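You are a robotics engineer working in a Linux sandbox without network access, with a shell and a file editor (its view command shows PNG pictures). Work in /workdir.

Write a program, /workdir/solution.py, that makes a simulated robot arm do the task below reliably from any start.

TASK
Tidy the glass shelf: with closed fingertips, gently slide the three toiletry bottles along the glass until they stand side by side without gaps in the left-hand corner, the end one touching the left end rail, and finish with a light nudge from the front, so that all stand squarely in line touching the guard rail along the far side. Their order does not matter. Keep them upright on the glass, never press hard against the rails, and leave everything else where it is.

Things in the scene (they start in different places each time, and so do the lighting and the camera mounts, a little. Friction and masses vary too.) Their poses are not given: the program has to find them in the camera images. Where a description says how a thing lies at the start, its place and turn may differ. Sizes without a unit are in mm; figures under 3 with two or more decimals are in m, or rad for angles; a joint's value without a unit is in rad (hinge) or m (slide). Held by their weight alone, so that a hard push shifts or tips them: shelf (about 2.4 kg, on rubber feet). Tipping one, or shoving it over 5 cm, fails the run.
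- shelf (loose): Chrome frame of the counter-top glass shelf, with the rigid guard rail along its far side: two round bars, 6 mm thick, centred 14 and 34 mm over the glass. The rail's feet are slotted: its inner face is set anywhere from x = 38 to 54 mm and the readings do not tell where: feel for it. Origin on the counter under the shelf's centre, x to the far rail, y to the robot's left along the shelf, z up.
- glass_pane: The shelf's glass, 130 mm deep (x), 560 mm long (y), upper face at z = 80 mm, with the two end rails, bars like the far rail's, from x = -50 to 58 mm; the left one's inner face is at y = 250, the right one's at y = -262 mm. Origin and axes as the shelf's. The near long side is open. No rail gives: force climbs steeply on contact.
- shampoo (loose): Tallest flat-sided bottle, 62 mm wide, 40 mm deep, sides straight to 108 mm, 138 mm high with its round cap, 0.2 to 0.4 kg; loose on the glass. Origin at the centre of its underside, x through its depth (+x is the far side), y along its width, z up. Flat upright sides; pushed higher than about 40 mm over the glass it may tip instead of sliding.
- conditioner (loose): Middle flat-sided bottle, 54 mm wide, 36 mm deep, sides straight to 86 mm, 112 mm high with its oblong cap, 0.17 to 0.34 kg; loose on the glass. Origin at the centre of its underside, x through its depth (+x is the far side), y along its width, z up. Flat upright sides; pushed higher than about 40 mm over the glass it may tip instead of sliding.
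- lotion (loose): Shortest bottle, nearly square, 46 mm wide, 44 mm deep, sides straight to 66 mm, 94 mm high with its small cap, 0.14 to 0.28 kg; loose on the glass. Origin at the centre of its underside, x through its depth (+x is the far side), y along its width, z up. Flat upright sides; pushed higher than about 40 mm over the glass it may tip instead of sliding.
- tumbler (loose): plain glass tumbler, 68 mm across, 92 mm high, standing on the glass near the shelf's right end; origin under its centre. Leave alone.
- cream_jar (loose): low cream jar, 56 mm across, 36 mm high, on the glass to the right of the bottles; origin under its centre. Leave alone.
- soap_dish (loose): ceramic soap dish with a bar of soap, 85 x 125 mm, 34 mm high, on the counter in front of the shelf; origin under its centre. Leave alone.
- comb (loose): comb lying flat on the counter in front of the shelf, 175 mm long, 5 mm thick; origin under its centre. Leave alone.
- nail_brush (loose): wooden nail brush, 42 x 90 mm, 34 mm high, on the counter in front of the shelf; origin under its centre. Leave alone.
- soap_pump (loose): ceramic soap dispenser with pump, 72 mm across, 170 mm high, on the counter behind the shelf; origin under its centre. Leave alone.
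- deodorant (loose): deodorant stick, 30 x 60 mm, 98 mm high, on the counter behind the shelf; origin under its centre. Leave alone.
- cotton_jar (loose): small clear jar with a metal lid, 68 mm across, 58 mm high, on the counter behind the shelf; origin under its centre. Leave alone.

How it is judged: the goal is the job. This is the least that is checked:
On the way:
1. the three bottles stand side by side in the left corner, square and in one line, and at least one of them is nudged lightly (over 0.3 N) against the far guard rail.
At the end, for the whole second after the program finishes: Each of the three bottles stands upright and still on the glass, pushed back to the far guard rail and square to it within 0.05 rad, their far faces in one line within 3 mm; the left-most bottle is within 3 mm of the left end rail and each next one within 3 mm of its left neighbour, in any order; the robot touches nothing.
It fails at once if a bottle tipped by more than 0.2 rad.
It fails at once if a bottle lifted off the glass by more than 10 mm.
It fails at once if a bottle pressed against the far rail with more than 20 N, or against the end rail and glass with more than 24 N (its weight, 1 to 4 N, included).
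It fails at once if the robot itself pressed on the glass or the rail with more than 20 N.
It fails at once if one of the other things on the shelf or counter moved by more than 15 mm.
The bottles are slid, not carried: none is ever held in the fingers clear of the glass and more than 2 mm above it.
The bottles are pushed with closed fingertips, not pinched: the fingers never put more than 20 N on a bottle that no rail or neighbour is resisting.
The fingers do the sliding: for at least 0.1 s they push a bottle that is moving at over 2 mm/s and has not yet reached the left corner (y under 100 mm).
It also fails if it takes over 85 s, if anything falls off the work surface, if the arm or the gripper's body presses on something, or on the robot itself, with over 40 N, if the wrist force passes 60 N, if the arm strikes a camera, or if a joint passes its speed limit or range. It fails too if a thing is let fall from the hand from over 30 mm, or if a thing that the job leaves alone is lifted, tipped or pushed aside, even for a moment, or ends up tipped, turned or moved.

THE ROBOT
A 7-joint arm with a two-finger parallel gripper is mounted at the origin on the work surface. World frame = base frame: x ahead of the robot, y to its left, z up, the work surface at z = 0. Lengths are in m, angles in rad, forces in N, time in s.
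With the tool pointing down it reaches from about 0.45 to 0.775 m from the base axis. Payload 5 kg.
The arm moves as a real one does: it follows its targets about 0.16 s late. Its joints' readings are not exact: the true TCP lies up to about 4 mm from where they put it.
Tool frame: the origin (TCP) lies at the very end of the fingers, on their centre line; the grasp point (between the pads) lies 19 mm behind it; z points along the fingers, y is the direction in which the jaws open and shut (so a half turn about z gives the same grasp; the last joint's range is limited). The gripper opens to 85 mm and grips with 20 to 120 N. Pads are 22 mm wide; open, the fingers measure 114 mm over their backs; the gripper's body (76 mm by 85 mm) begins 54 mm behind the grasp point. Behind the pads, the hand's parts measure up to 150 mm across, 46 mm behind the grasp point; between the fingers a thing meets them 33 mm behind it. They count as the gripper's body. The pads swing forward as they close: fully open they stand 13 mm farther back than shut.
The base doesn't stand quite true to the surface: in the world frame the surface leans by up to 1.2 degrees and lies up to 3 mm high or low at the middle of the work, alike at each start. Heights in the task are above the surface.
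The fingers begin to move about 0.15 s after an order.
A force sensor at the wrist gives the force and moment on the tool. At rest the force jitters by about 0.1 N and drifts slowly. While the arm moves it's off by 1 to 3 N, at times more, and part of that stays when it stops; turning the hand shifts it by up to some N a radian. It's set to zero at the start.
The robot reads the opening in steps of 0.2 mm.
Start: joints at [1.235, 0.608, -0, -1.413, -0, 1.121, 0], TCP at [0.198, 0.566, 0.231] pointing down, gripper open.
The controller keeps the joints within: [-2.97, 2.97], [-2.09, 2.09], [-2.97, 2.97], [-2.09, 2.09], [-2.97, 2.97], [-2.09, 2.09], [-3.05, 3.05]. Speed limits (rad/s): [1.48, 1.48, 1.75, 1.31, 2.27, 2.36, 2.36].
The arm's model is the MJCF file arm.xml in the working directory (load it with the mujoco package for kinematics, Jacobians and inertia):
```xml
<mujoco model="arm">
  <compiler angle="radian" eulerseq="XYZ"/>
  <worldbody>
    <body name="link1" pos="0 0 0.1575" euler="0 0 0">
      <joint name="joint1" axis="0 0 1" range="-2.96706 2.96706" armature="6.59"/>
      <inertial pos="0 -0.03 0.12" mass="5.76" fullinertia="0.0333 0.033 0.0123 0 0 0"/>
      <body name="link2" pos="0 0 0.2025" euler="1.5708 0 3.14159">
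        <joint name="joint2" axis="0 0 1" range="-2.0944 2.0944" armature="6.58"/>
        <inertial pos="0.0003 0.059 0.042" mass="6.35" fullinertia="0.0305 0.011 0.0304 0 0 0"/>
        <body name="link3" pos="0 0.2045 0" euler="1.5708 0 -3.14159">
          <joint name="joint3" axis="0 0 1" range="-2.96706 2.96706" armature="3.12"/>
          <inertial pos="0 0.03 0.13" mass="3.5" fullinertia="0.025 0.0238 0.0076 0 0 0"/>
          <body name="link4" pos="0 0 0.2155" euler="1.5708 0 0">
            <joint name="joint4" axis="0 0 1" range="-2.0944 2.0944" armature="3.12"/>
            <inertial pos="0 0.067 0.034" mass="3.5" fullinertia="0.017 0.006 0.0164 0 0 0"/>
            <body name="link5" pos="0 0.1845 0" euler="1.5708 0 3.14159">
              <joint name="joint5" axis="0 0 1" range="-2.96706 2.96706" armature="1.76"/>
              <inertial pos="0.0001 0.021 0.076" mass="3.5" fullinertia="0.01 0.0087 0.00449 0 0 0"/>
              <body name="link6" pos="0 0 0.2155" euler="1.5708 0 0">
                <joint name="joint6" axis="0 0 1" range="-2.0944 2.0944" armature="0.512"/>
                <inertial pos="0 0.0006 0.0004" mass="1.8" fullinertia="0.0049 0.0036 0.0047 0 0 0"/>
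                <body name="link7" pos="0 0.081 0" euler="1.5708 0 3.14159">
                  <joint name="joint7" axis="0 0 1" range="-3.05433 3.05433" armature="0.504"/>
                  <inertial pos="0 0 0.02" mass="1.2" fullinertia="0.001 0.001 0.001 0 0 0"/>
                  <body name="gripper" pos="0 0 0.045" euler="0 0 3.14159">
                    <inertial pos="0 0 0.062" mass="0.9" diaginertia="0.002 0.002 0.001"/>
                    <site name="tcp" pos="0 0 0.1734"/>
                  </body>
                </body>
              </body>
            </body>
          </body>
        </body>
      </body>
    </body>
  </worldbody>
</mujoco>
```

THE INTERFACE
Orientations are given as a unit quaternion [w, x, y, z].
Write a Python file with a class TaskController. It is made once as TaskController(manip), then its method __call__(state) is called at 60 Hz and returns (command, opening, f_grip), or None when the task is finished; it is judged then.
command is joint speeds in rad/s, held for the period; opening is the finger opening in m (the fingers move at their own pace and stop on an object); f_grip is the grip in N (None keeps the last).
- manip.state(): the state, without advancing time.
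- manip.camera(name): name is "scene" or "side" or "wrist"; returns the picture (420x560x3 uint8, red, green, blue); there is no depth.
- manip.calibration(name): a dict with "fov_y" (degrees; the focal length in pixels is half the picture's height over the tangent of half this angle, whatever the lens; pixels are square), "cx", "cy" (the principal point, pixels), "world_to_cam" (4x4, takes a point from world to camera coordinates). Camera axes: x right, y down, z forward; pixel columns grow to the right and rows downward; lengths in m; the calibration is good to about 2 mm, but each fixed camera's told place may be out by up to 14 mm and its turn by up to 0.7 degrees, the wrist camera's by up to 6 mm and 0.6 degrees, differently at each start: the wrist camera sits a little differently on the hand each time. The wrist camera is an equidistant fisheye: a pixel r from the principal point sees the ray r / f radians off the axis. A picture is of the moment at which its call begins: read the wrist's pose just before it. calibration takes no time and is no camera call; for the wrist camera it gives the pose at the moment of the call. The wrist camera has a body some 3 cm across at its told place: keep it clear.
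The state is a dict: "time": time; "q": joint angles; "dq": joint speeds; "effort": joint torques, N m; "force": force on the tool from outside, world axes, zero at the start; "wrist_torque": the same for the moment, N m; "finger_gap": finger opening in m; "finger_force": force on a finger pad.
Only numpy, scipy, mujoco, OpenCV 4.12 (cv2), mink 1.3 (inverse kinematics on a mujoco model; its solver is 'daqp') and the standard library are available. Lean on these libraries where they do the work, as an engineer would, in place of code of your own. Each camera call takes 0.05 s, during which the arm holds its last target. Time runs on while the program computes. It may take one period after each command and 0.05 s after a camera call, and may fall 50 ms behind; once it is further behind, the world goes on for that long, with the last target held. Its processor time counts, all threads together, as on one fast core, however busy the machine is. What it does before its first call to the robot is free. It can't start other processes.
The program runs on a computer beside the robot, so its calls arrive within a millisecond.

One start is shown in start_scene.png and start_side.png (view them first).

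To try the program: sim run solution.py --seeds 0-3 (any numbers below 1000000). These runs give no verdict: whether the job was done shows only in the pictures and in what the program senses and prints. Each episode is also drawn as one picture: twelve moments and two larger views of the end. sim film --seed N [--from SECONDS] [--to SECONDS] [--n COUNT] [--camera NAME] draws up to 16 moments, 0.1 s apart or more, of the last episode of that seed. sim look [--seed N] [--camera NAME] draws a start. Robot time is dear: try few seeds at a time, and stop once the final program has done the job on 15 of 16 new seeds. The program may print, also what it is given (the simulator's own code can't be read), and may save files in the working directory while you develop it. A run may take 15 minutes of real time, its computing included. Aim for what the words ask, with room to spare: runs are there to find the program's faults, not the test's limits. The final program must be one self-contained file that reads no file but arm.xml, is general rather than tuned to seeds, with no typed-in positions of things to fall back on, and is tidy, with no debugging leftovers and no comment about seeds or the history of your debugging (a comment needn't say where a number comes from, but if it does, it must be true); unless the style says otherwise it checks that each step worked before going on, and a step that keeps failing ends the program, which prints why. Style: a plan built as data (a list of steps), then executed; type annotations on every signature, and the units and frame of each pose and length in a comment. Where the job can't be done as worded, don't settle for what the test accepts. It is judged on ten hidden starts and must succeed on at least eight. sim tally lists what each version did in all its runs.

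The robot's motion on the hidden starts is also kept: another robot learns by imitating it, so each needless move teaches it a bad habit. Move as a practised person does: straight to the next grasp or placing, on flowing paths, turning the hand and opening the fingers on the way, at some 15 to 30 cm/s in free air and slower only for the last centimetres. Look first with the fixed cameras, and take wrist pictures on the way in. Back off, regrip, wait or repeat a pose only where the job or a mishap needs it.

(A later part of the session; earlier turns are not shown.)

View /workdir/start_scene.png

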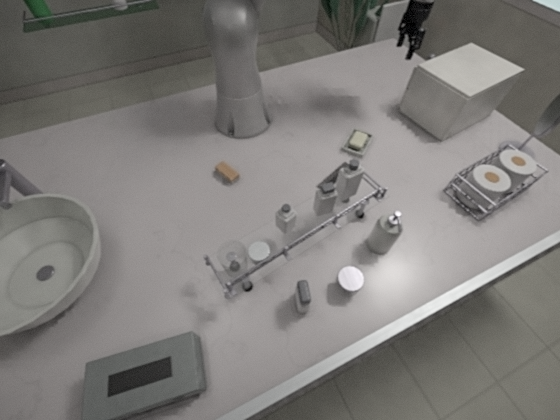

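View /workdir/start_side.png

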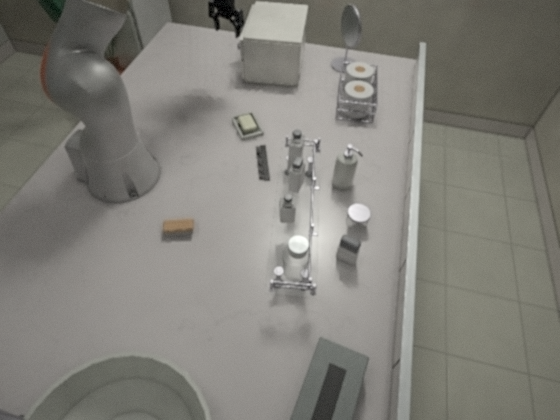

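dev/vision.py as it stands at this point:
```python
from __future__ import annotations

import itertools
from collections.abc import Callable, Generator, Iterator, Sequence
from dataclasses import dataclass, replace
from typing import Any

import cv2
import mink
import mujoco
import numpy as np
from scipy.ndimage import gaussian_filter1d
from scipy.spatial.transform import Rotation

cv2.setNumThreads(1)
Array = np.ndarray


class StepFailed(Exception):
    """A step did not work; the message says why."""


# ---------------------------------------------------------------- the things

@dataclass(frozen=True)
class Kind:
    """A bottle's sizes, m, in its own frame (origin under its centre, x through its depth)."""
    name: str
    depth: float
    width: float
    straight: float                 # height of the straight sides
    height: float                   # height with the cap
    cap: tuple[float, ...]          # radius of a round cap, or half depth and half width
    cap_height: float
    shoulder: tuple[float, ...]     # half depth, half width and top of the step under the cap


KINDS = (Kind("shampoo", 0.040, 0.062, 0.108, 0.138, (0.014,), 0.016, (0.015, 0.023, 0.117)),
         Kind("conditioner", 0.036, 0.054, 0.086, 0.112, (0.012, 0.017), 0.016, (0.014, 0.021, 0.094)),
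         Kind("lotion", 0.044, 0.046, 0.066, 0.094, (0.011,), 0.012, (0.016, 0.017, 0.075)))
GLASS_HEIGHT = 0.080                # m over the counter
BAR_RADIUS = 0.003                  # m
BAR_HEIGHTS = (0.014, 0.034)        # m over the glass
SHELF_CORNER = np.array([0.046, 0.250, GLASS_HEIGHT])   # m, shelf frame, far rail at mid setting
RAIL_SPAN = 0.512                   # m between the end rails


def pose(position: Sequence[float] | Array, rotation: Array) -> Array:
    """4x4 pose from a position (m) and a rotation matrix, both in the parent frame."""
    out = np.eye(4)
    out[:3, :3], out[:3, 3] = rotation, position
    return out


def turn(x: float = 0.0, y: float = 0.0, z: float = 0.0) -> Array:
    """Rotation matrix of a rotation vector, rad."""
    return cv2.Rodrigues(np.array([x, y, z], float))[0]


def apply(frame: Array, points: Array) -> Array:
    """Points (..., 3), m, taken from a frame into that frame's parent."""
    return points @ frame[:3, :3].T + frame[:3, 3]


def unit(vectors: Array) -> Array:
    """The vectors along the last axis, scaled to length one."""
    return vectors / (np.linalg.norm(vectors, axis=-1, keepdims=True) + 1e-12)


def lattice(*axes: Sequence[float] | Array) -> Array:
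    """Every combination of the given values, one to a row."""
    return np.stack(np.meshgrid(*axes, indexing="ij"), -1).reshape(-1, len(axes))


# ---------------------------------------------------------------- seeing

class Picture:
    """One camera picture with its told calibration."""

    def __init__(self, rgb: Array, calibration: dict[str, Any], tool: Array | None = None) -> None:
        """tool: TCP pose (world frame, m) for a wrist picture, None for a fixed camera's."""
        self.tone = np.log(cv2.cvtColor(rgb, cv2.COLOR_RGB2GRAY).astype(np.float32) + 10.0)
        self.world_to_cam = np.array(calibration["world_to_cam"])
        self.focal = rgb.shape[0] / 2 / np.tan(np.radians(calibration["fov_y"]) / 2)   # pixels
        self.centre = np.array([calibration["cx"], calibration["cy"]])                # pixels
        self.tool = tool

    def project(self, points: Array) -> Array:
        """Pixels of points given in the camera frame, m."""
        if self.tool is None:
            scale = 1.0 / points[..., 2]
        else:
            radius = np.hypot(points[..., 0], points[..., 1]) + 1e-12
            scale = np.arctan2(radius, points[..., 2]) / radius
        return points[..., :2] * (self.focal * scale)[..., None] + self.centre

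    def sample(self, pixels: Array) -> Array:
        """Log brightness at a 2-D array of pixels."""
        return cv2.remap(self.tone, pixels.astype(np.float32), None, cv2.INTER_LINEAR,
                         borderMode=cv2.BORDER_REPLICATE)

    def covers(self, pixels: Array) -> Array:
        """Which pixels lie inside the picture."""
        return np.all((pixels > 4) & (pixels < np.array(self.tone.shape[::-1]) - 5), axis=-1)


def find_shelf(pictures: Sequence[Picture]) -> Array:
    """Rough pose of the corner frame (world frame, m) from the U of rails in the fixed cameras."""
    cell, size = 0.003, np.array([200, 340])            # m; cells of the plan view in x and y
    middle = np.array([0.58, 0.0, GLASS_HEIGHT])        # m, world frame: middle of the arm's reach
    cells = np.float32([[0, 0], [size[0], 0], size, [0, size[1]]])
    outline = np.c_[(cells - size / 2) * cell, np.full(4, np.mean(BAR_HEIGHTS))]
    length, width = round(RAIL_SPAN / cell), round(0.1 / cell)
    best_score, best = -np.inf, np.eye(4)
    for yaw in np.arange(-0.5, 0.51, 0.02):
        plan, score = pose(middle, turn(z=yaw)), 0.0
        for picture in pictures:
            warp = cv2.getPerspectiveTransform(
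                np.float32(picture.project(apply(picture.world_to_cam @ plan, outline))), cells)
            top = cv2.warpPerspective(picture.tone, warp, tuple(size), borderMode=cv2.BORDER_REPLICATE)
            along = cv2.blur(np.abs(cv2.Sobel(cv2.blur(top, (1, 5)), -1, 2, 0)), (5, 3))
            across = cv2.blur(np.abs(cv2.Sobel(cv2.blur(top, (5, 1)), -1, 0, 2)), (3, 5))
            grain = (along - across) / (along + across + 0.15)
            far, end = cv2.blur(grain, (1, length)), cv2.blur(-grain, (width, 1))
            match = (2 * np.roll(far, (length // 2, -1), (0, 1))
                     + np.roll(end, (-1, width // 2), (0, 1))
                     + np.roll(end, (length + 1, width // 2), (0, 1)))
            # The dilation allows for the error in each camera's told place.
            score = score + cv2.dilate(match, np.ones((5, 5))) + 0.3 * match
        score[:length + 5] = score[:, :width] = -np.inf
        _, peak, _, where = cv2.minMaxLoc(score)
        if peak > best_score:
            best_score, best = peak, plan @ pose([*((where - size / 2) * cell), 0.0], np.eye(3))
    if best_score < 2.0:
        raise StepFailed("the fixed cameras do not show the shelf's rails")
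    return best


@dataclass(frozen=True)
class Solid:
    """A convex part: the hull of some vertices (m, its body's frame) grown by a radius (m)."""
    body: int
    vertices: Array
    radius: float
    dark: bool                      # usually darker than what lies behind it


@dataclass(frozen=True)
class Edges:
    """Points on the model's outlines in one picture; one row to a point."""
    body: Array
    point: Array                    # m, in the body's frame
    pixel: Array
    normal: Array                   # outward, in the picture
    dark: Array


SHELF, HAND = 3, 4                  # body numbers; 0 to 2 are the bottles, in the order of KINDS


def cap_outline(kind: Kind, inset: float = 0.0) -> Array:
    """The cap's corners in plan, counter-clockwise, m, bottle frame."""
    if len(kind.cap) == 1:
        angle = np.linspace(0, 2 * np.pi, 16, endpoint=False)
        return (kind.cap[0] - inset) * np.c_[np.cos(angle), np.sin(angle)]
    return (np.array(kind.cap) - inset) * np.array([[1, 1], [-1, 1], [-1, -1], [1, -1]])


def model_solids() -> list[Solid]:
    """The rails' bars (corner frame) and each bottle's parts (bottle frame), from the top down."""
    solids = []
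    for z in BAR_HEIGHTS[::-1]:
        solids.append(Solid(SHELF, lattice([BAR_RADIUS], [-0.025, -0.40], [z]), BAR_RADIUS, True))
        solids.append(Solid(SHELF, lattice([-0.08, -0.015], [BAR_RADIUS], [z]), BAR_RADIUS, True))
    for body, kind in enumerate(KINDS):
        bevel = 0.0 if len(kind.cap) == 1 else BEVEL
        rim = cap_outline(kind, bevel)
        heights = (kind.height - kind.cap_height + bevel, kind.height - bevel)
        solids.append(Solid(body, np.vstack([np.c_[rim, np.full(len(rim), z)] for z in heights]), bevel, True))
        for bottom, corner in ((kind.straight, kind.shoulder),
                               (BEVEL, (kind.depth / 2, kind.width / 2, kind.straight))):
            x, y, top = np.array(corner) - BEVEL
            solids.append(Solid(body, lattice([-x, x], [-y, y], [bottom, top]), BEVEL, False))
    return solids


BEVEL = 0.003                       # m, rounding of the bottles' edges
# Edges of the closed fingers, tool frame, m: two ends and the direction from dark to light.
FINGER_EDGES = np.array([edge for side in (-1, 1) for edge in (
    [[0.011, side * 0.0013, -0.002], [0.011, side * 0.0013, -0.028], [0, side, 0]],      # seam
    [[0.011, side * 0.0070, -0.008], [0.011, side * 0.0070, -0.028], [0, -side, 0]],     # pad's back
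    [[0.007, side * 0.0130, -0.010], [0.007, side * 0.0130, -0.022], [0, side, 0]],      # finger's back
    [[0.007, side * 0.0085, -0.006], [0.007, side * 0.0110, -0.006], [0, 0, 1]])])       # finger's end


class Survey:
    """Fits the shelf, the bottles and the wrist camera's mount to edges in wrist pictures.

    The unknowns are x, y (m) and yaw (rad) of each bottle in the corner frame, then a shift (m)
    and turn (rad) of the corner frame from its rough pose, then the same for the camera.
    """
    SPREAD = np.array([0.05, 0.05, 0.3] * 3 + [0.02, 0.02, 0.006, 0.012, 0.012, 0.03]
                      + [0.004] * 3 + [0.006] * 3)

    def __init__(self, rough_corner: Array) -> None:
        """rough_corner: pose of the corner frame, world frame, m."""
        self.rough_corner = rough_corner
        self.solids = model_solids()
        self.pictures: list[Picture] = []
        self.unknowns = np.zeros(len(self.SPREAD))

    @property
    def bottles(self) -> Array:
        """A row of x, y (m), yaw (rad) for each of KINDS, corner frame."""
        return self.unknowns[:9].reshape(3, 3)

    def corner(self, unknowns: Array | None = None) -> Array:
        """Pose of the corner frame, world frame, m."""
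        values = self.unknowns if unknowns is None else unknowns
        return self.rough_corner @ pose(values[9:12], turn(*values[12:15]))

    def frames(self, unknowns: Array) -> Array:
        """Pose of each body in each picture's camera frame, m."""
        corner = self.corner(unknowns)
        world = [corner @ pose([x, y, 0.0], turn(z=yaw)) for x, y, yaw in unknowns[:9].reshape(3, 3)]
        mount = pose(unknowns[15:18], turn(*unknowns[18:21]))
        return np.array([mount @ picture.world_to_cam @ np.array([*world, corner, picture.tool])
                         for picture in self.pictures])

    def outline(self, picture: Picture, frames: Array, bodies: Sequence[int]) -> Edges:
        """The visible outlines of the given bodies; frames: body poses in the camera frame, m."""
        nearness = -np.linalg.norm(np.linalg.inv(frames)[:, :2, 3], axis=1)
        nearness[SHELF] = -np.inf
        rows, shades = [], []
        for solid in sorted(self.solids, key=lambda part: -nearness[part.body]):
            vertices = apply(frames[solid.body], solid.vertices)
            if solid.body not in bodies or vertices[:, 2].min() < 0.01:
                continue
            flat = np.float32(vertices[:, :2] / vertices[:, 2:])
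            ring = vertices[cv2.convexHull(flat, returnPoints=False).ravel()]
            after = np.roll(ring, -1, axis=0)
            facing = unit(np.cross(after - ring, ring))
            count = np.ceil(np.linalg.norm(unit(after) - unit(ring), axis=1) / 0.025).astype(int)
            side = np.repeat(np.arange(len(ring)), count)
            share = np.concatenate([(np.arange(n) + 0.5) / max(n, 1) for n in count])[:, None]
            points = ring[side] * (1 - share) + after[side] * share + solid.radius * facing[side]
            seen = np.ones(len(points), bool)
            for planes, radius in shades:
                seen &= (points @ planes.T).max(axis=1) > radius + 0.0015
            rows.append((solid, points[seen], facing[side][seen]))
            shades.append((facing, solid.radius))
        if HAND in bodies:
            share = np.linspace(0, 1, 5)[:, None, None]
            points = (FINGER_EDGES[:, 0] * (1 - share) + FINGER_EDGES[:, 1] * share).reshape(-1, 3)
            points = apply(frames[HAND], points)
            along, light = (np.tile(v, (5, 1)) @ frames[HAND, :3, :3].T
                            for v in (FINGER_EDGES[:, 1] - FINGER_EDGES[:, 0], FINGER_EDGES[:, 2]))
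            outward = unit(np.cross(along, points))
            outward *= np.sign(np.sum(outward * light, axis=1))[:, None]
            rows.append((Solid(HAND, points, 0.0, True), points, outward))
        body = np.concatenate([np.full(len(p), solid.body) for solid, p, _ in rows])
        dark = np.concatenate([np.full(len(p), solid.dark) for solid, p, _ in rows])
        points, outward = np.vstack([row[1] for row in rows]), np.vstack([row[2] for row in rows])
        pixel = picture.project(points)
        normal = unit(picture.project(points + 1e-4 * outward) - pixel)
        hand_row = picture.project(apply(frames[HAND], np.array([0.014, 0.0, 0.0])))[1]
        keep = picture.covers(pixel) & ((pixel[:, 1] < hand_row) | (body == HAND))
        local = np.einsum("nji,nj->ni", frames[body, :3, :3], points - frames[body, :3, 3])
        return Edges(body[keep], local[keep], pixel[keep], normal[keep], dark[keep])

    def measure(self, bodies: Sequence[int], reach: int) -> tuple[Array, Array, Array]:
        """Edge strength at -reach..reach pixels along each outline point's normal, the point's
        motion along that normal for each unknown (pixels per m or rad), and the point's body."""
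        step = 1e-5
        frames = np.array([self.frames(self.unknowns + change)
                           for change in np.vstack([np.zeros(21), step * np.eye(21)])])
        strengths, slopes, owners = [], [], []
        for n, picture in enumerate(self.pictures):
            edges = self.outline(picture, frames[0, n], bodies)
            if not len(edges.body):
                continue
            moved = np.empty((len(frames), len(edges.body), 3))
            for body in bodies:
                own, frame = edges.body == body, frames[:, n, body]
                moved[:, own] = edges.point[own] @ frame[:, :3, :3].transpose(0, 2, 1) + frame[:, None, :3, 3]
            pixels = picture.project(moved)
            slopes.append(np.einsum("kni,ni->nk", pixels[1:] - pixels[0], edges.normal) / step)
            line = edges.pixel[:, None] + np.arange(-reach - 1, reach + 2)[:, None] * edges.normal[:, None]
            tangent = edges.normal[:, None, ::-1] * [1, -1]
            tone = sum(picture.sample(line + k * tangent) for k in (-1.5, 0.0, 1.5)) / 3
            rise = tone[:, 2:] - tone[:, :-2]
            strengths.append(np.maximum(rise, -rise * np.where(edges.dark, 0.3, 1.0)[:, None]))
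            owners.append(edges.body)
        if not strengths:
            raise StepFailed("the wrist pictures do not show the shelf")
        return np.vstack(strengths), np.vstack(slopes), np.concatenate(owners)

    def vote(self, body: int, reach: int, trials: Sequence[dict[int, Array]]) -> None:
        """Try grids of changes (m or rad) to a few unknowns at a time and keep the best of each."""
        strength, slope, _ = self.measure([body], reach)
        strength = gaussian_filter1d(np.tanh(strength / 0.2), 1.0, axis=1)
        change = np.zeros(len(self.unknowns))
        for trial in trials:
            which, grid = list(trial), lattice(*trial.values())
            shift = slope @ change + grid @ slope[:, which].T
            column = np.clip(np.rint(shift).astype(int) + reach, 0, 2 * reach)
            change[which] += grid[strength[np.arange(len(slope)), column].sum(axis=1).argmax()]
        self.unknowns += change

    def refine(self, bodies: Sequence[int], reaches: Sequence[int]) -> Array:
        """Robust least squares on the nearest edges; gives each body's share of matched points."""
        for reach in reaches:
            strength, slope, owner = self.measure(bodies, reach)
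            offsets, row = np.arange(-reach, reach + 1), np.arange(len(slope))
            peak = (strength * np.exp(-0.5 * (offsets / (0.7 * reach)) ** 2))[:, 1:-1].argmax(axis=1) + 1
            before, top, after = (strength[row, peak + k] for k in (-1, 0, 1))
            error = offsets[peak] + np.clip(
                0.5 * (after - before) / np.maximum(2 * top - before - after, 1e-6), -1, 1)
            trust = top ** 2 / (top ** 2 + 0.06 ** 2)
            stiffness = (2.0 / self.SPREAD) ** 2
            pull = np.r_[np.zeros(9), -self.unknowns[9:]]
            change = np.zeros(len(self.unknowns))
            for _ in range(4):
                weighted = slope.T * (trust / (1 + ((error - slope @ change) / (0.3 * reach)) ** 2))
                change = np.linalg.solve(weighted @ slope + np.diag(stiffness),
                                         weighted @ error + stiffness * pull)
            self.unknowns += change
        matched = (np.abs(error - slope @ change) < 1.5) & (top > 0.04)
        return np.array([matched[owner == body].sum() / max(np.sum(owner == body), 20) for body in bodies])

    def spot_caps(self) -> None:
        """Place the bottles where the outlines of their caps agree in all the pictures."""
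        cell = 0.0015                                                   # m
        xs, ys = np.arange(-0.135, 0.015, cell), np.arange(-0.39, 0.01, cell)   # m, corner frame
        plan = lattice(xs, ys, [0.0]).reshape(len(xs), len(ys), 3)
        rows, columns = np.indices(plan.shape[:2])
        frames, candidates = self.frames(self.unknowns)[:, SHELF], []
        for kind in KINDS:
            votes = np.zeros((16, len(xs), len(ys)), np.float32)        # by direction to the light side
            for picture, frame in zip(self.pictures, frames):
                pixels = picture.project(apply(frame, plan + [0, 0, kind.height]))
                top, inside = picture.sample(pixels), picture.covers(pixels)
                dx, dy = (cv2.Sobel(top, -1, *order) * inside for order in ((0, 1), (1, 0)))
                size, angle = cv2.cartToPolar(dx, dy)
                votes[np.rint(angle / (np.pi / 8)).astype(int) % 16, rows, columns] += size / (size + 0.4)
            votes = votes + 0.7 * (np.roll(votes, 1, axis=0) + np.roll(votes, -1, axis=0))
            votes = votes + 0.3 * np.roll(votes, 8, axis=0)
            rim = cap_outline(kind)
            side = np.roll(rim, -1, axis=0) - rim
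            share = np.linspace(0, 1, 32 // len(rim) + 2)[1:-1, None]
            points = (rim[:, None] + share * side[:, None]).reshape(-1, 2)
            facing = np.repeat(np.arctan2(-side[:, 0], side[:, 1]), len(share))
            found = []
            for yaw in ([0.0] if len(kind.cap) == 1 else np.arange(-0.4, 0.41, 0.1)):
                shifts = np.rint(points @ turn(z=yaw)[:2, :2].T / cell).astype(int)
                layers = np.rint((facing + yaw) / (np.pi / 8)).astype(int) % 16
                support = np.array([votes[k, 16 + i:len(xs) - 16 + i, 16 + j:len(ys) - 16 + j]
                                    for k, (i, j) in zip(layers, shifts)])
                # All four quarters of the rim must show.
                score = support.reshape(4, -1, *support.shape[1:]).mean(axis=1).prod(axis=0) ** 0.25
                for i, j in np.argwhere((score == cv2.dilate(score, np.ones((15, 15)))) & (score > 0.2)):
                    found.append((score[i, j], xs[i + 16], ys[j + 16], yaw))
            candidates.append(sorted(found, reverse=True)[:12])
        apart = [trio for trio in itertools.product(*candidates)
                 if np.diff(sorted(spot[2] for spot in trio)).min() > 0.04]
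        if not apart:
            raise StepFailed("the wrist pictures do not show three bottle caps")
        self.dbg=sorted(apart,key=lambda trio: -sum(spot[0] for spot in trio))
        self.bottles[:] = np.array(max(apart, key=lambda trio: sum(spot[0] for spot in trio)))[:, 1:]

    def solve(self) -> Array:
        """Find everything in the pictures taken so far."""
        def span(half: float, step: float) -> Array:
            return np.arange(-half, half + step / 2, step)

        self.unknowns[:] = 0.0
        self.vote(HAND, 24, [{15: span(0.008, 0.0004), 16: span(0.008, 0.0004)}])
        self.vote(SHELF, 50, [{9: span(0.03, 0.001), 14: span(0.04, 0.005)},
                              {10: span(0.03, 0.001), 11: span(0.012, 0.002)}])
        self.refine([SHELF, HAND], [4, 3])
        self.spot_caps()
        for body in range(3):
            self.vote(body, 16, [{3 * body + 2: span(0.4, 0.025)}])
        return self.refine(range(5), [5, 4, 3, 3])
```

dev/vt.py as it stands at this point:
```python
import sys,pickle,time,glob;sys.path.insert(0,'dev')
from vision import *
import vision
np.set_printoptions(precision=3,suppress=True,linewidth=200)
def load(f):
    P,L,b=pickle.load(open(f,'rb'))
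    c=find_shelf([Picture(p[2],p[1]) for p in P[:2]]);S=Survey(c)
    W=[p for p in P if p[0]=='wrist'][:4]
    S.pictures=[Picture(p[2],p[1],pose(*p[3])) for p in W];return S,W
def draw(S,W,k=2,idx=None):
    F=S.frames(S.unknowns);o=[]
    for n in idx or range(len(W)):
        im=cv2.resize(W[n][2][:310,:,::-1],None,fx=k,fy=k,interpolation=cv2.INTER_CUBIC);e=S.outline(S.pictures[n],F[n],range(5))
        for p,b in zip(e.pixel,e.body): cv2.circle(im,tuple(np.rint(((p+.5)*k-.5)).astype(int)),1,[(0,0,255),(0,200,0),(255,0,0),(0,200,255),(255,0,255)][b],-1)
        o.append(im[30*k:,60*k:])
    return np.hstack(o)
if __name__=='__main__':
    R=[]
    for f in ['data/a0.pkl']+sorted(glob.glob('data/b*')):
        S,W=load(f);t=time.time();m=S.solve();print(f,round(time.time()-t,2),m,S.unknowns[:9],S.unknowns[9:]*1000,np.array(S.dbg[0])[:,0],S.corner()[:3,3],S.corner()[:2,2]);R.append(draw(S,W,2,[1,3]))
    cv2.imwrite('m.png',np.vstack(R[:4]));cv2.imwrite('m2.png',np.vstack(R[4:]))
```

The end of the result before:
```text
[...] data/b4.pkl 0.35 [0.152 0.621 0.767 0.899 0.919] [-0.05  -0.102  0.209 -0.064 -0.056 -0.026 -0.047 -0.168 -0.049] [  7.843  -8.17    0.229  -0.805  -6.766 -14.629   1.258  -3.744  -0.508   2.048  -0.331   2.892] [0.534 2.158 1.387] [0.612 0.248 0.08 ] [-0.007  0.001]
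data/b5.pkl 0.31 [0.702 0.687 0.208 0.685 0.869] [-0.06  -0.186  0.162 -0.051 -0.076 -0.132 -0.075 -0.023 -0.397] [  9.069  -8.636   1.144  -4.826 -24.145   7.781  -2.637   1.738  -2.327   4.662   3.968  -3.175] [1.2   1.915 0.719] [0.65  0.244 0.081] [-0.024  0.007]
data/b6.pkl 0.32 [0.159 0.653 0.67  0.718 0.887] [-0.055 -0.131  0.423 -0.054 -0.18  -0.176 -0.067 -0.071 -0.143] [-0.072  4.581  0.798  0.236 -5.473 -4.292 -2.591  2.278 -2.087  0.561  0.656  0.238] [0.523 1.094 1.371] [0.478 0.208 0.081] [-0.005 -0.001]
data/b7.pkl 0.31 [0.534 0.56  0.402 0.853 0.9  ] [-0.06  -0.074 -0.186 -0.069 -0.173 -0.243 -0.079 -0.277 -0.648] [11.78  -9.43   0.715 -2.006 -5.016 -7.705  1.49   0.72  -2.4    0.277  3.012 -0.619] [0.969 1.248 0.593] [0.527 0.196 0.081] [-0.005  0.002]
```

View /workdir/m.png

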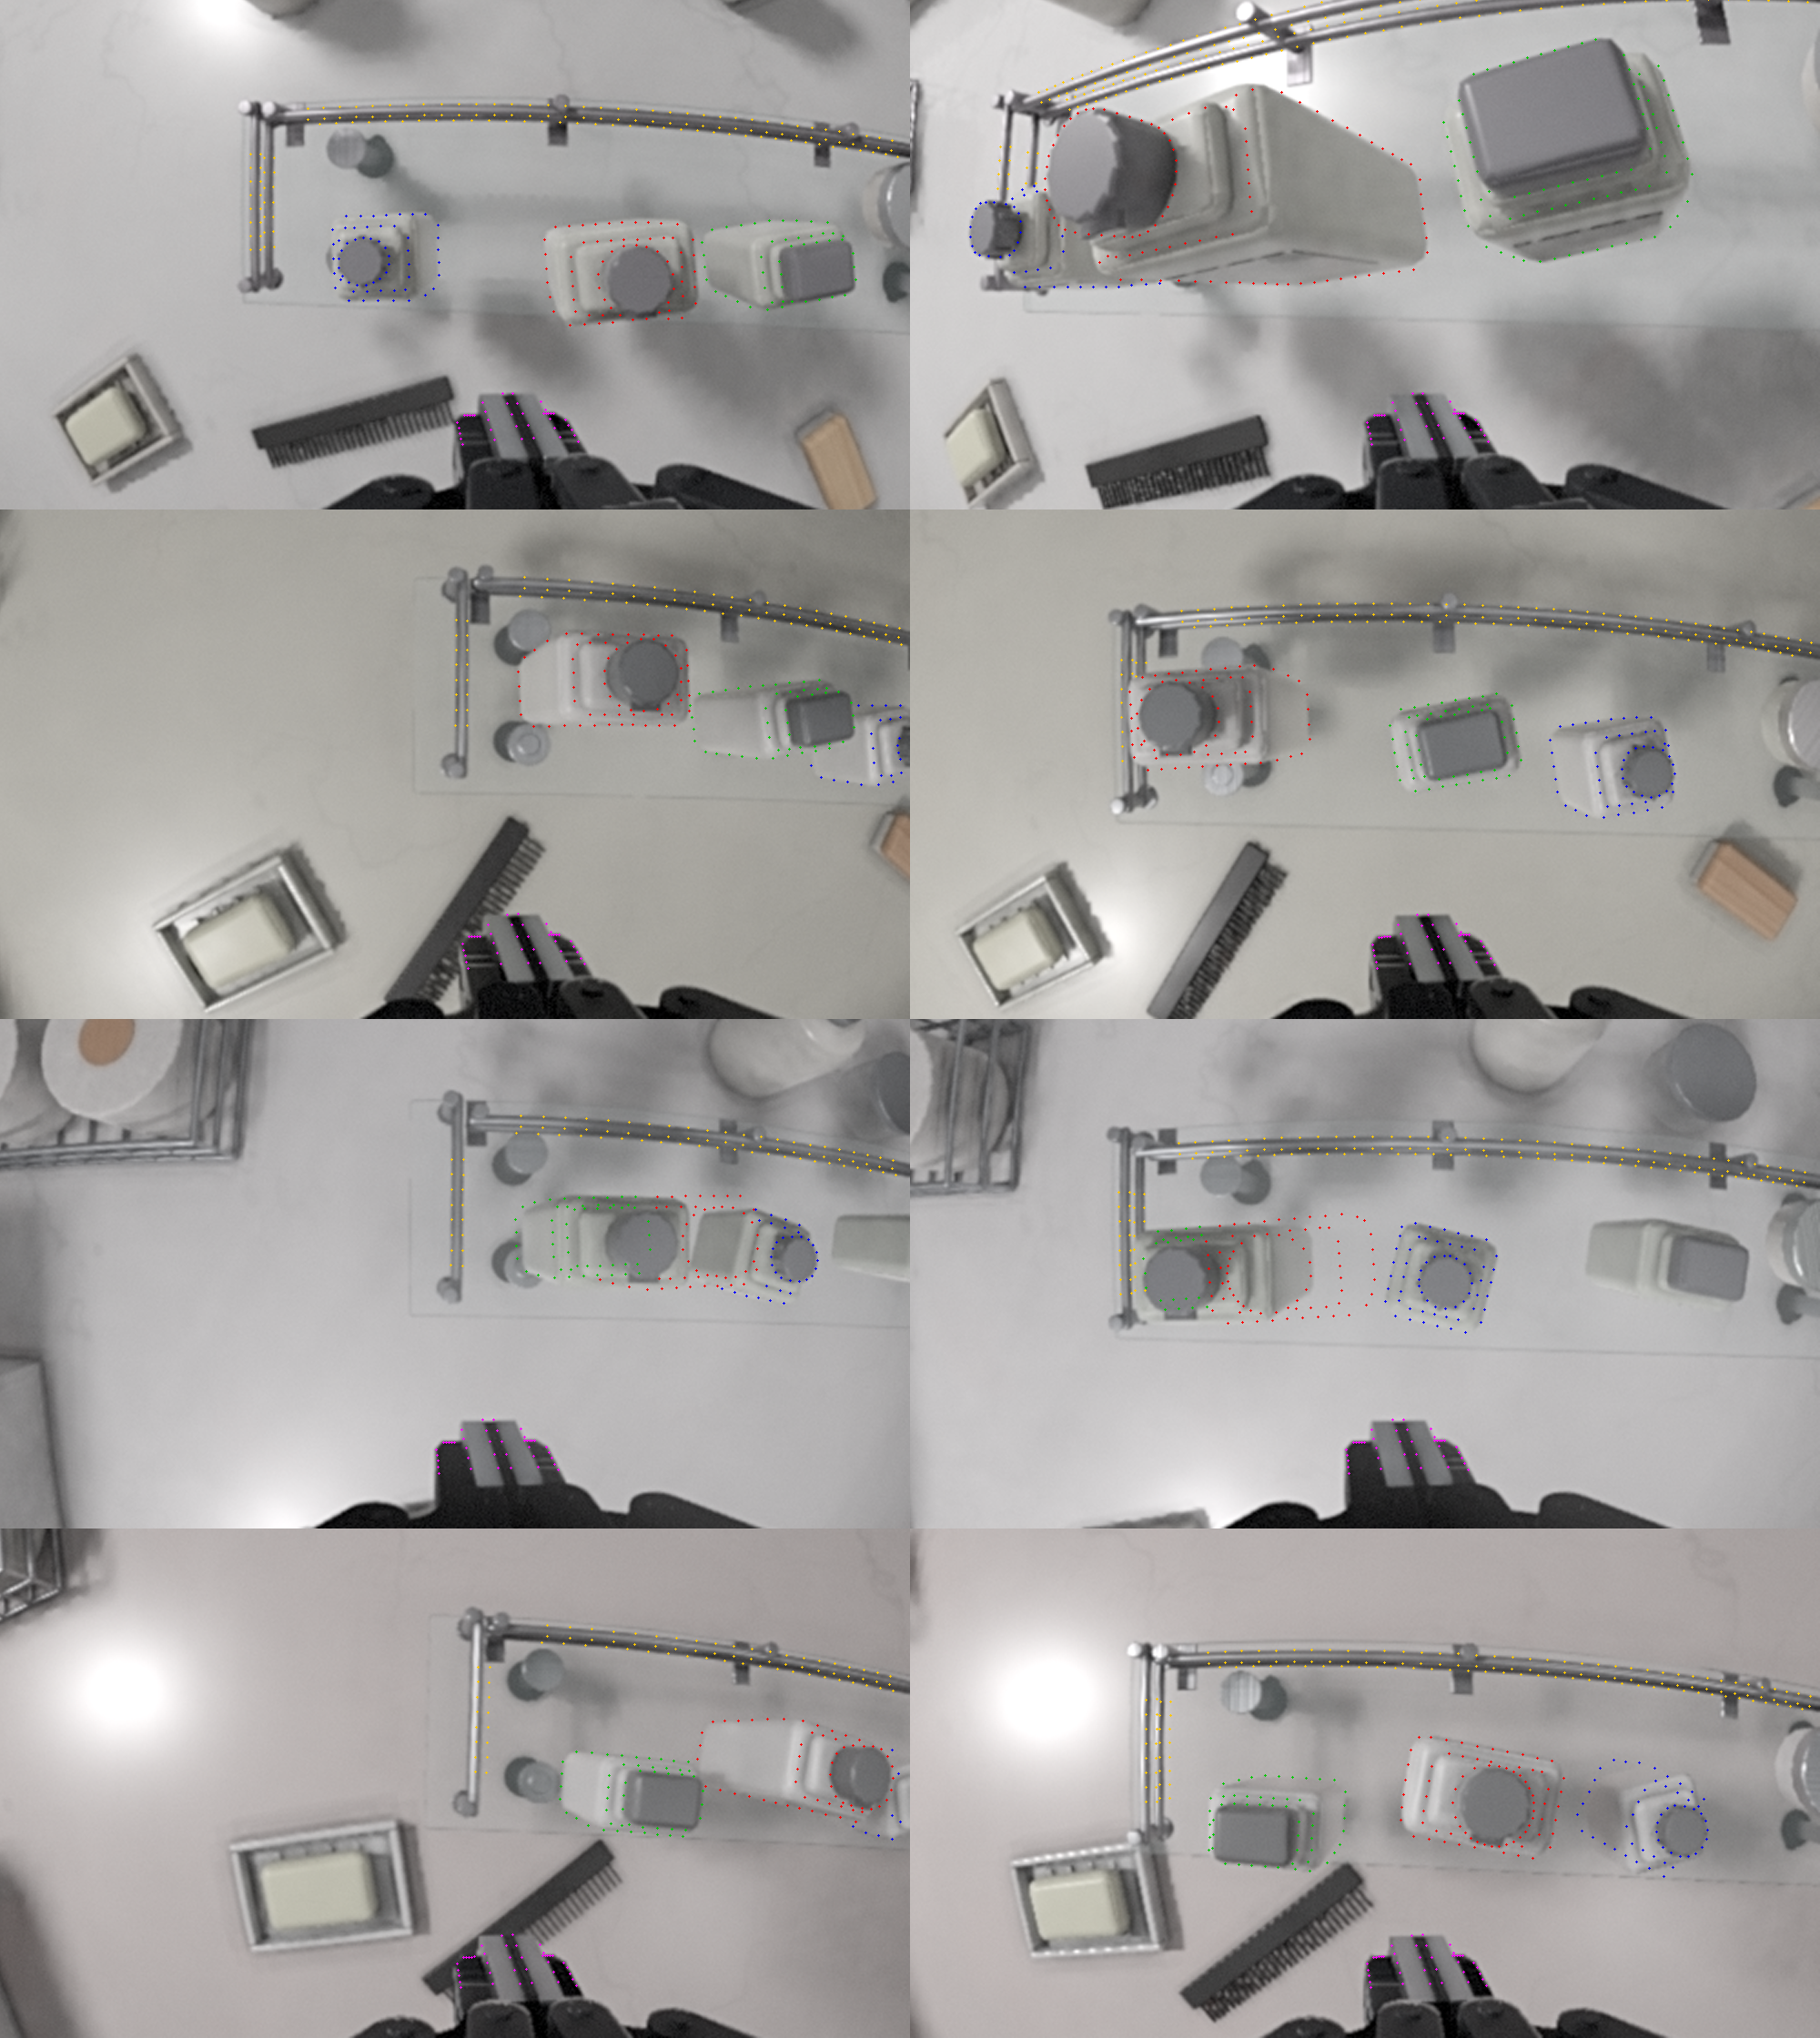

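```bash
cd /workdir; python - <<'E'
s=open('dev/vision.py').read()
def rep(a,b,new):
    global s
    i=s.index(a);j=s.index(b,i) if b else len(s);s=s[:i]+new+s[j:]
s=s.replace("[z]), BAR_RADIUS, True)","[z]), BAR_RADIUS, False)")
s=s.replace("for bottom, corner in ((kind.straight, kind.shoulder),","for bottom, corner in ((kind.straight + BEVEL, kind.shoulder),")
s=s.replace('''    def spot_caps(self) -> None:
        """Place the bottles where the outlines of their caps agree in all the pictures."""''','''    def spot_caps(self) -> list[list[tuple[float, float, float]]]:
        """For each kind, the likeliest places of its cap: score and x, y (m, corner frame)."""''')
s=s.replace("            for picture, frame in zip(self.pictures, frames):\n","            views = np.zeros(plan.shape[:2])\n            for picture, frame in zip(self.pictures, frames):\n")
s=s.replace("size / (size + 0.4)\n","size / (size + 0.4)\n                views += inside\n")
s=s.replace("            votes = votes + 0.7","            votes /= np.maximum(views, 2.0)\n            votes = votes + 0.7")
rep("            found = []\n            for yaw in ([0.0]",None,'''            score = np.zeros((len(xs) - 32, len(ys) - 32), np.float32)
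            for yaw in ([0.0] if len(kind.cap) == 1 else np.arange(-0.4, 0.41, 0.1)):
                shifts = np.rint(points @ turn(z=yaw)[:2, :2].T / cell).astype(int)
                layers = np.rint((facing + yaw) / (np.pi / 8)).astype(int) % 16
                support = np.array([votes[k, 16 + i:len(xs) - 16 + i, 16 + j:len(ys) - 16 + j]
                                    for k, (i, j) in zip(layers, shifts)])
                # All four quarters of the rim must show.
                score = np.maximum(score, support.reshape(4, -1, *score.shape).mean(axis=1).prod(axis=0) ** 0.25)
            peaks = np.argwhere((score == cv2.dilate(score, np.ones((15, 15)))) & (score > 0.05))
            candidates.append(sorted(((score[i, j], xs[i + 16], ys[j + 16]) for i, j in peaks), reverse=True)[:8])
        return candidates

    def guess_yaw(self, body: int) -> float:
        """A bottle's yaw (rad, corner frame) from the run of the edges around its cap."""
        kind, axis = KINDS[body], np.arange(-0.036, 0.0361, 0.001)
        plan = lattice(axis, axis, [kind.straight]).reshape(len(axis), len(axis), 3)
        near = np.hypot(plan[..., 0], plan[..., 1]) < kind.width / 2 + 0.004
        total = 0j
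        for picture, frame in zip(self.pictures, self.frames(self.unknowns)[:, SHELF]):
            pixels = picture.project(apply(frame, plan + [*self.bottles[body, :2], 0.0]))
            top = cv2.GaussianBlur(picture.sample(pixels), (0, 0), 0.8)
            size, angle = cv2.cartToPolar(cv2.Scharr(top, -1, 0, 1), cv2.Scharr(top, -1, 1, 0))
            overhead = unit(apply(np.linalg.inv(frame), np.zeros(3)) - [*self.bottles[body, :2], kind.straight])[2]
            total += overhead ** 6 * np.sum(near * picture.covers(pixels) * size ** 2 / (size ** 2 + 0.3) * np.exp(4j * angle))
        return float(np.angle(total) / 4)

    def solve(self) -> Array:
        """Find the fingers, the rails and the bottles in the pictures taken so far."""
        def span(half: float, step: float) -> Array:
            return np.arange(-half, half + step / 2, step)

        self.unknowns[:] = 0.0
        self.vote(HAND, 24, [{15: span(0.008, 0.0004), 16: span(0.008, 0.0004)}])
        self.vote(SHELF, 50, [{9: span(0.03, 0.001), 14: span(0.04, 0.005)},
                              {10: span(0.03, 0.001), 11: span(0.01, 0.002)}])
        if self.refine([SHELF, HAND], [4, 3]).min() < 0.4:
            raise StepFailed("the wrist pictures do not show the rails and the fingertips")
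        candidates, start = self.spot_caps(), self.unknowns.copy()
        self.dbg=[np.array(c)[:2,0] for c in candidates]
        for _ in range(5):
            apart = [trio for trio in itertools.product(*candidates)
                     if np.diff(sorted(spot[2] for spot in trio)).min() > 0.044]
            if not apart:
                break
            trio = max(apart, key=lambda spots: sum(spot[0] for spot in spots))
            self.unknowns[:] = start
            for body, spot in enumerate(trio):
                self.bottles[body, :2] = spot[1:]
                self.bottles[body, 2] = self.guess_yaw(body)
            self.dbg.append(self.bottles[:,2].copy())
            matched = self.refine(range(5), [4, 3, 3])
            if matched[:3].min() > 0.42:
                return matched
            candidates[matched[:3].argmin()].remove(trio[matched[:3].argmin()])
        raise StepFailed("the wrist pictures do not show all three bottles")
''')
open('dev/vision.py','w').write(s)
s=open('dev/vt.py').read()
s=s.replace("np.array(S.dbg[0])[:,0]","'\\n     ',S.dbg").replace("m=S.solve();","m=solve(S);").replace("if __name__","def solve(S):\n    try: return S.solve()\n    except StepFailed as e: return str(e)\nif __name__")
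open('dev/vt.py','w').write(s)
E
OMP_NUM_THREADS=1 python dev/vt.py | sed 's/array//g; s/, dtype=float32//g'
```

View /workdir/m2.png

```text
data/a0.pkl 0.48 [0.649 0.763 0.712 0.756 0.856] [-0.077 -0.197  0.143 -0.07  -0.29   0.204 -0.077 -0.079  0.047] [ -3.853  -6.031   4.777  -2.577 -19.864   1.137   0.584   0.749   0.876  -4.773   0.575  -4.019] 
      [([0.347, 0.181]), ([0.398, 0.244]), ([0.302, 0.229]), ([0.15 , 0.217, 0.038])] [0.61  0.086 0.085] [-0.02   0.003]
data/b0.pkl 0.23 [0.656 0.751 0.794 0.869 0.938] [-0.055 -0.064  0.057 -0.065 -0.17   0.186 -0.074 -0.258  0.181] [11.493 -0.87   0.93   6.005 -9.628 -5.354  1.847  3.964 -2.053  0.06  -2.349 -2.584] 
      [([0.346, 0.255]), ([0.425, 0.282]), ([0.383, 0.251]), ([0.028, 0.218, 0.175])] [0.551 0.089 0.081] [-0.01  -0.004]
data/b1.pkl 0.22 [0.559 0.704 0.675 0.878 0.925] [-0.063 -0.067  0.029 -0.053 -0.282 -0.082 -0.064 -0.166 -0.205] [-4.714 -3.261  2.394  1.668 -2.048 10.853 -4.846  2.961 -1.413  0.05   2.379 -4.002] 
      [([0.271, 0.232]), ([0.293, 0.293]), ([0.336, 0.228]), ([ 0.014, -0.11 , -0.251])] [0.669 0.321 0.082] [-0.002 -0.002]
data/b2.pkl 0.22 [0.647 0.66  0.617 0.849 0.887] [-0.063 -0.171 -0.105 -0.082 -0.079 -0.023 -0.073 -0.268  0.167] [ -0.351  -8.671   0.874  -0.475  -9.84  -20.91   -0.143   4.503   0.157   0.207   4.451   4.191] 
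      [([0.345, 0.208]), ([0.499, 0.269]), ([0.338, 0.259]), ([-0.122, -0.054,  0.272])] [0.526 0.155 0.081] [-0.01   0.002]
data/b3.pkl 0.62 the wrist pictures do not show all three bottles [-0.011 -0.209  0.226 -0.073 -0.08  -0.027 -0.067 -0.306  0.198] [ 8.958 -2.015  2.302 -1.189 -2.047 -4.168 -1.247 -1.736  1.861  1.911  3.627 -6.538] 
      [([0.232, 0.213]), ([0.488, 0.281]), ([0.355, 0.252]), ([ 0.089, -0.031,  0.265]), ([ 0.211, -0.031, -0.018]), ([ 0.046, -0.031, -0.018]), ([0.043, 0.001, 0.265]), ([ 0.046, -0.031,  0.17 ])] [0.775 0.134 0.082] [-0.002  0.001]
data/b4.pkl 0.31 [0.523 0.632 0.708 0.91  0.912] [-0.046 -0.298 -0.211 -0.064 -0.056 -0.033 -0.047 -0.167 -0.044] [  8.271  -8.282   1.635   2.667  -4.667 -15.247   1.255  -3.753  -0.21    1.811   0.105   2.973] 
      [([0.249, 0.21 ]), ([0.504, 0.237]), ([0.381, 0.201]), ([-0.208, -0.02 , -0.094]), ([-0.195, -0.02 , -0.094])] [0.612 0.248 0.082] [-0.005 -0.002]
data/b5.pkl 0.51 [0.688 0.712 0.851 0.788 0.863] [-0.063 -0.186  0.16  -0.054 -0.076 -0.133 -0.067 -0.298  0.223] [ 11.895  -8.267   2.295  -1.97  -19.858   9.911  -2.803   1.841  -1.843   4.815   5.733  -3.888] 
      [([0.466, 0.269]), ([0.473, 0.291]), ([0.246, 0.219]), ([ 0.169, -0.128,  0.231]), ([ 0.169, -0.128,  0.292]), ([ 0.169, -0.128,  0.045]), ([ 0.169, -0.128,  0.284])] [0.653 0.244 0.082] [-0.02   0.004]
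data/b6.pkl 0.42 [0.729 0.603 0.695 0.769 0.869] [-0.071 -0.301 -0.226 -0.055 -0.181 -0.15  -0.067 -0.071 -0.115] [ 0.335  5.714  1.065 -5.963 -4.094 -3.244 -2.745  1.966 -1.749 -0.951  3.166  5.929] 
      [([0.24 , 0.233]), ([0.378, 0.307]), ([0.353, 0.251]), ([-0.131, -0.205, -0.15 ]), ([-0.139, -0.205, -0.15 ]), ([-0.23 , -0.205, -0.15 ])] [0.478 0.21  0.081] [-0.005  0.006]
data/b7.pkl 0.21 [0.494 0.556 0.477 0.915 0.912] [-0.063 -0.074 -0.259 -0.072 -0.173 -0.259 -0.08  -0.276 -0.092] [12.865 -9.31   0.454  1.184  7.659 -9.372  1.469  0.386 -2.27  -2.268  2.936 -1.719] 
      [([0.272, 0.233]), ([0.424, 0.29 ]), ([0.331, 0.175]), ([-0.263, -0.311, -0.14 ])] [0.528 0.196 0.08 ] [ 0.008 -0.   ]
```

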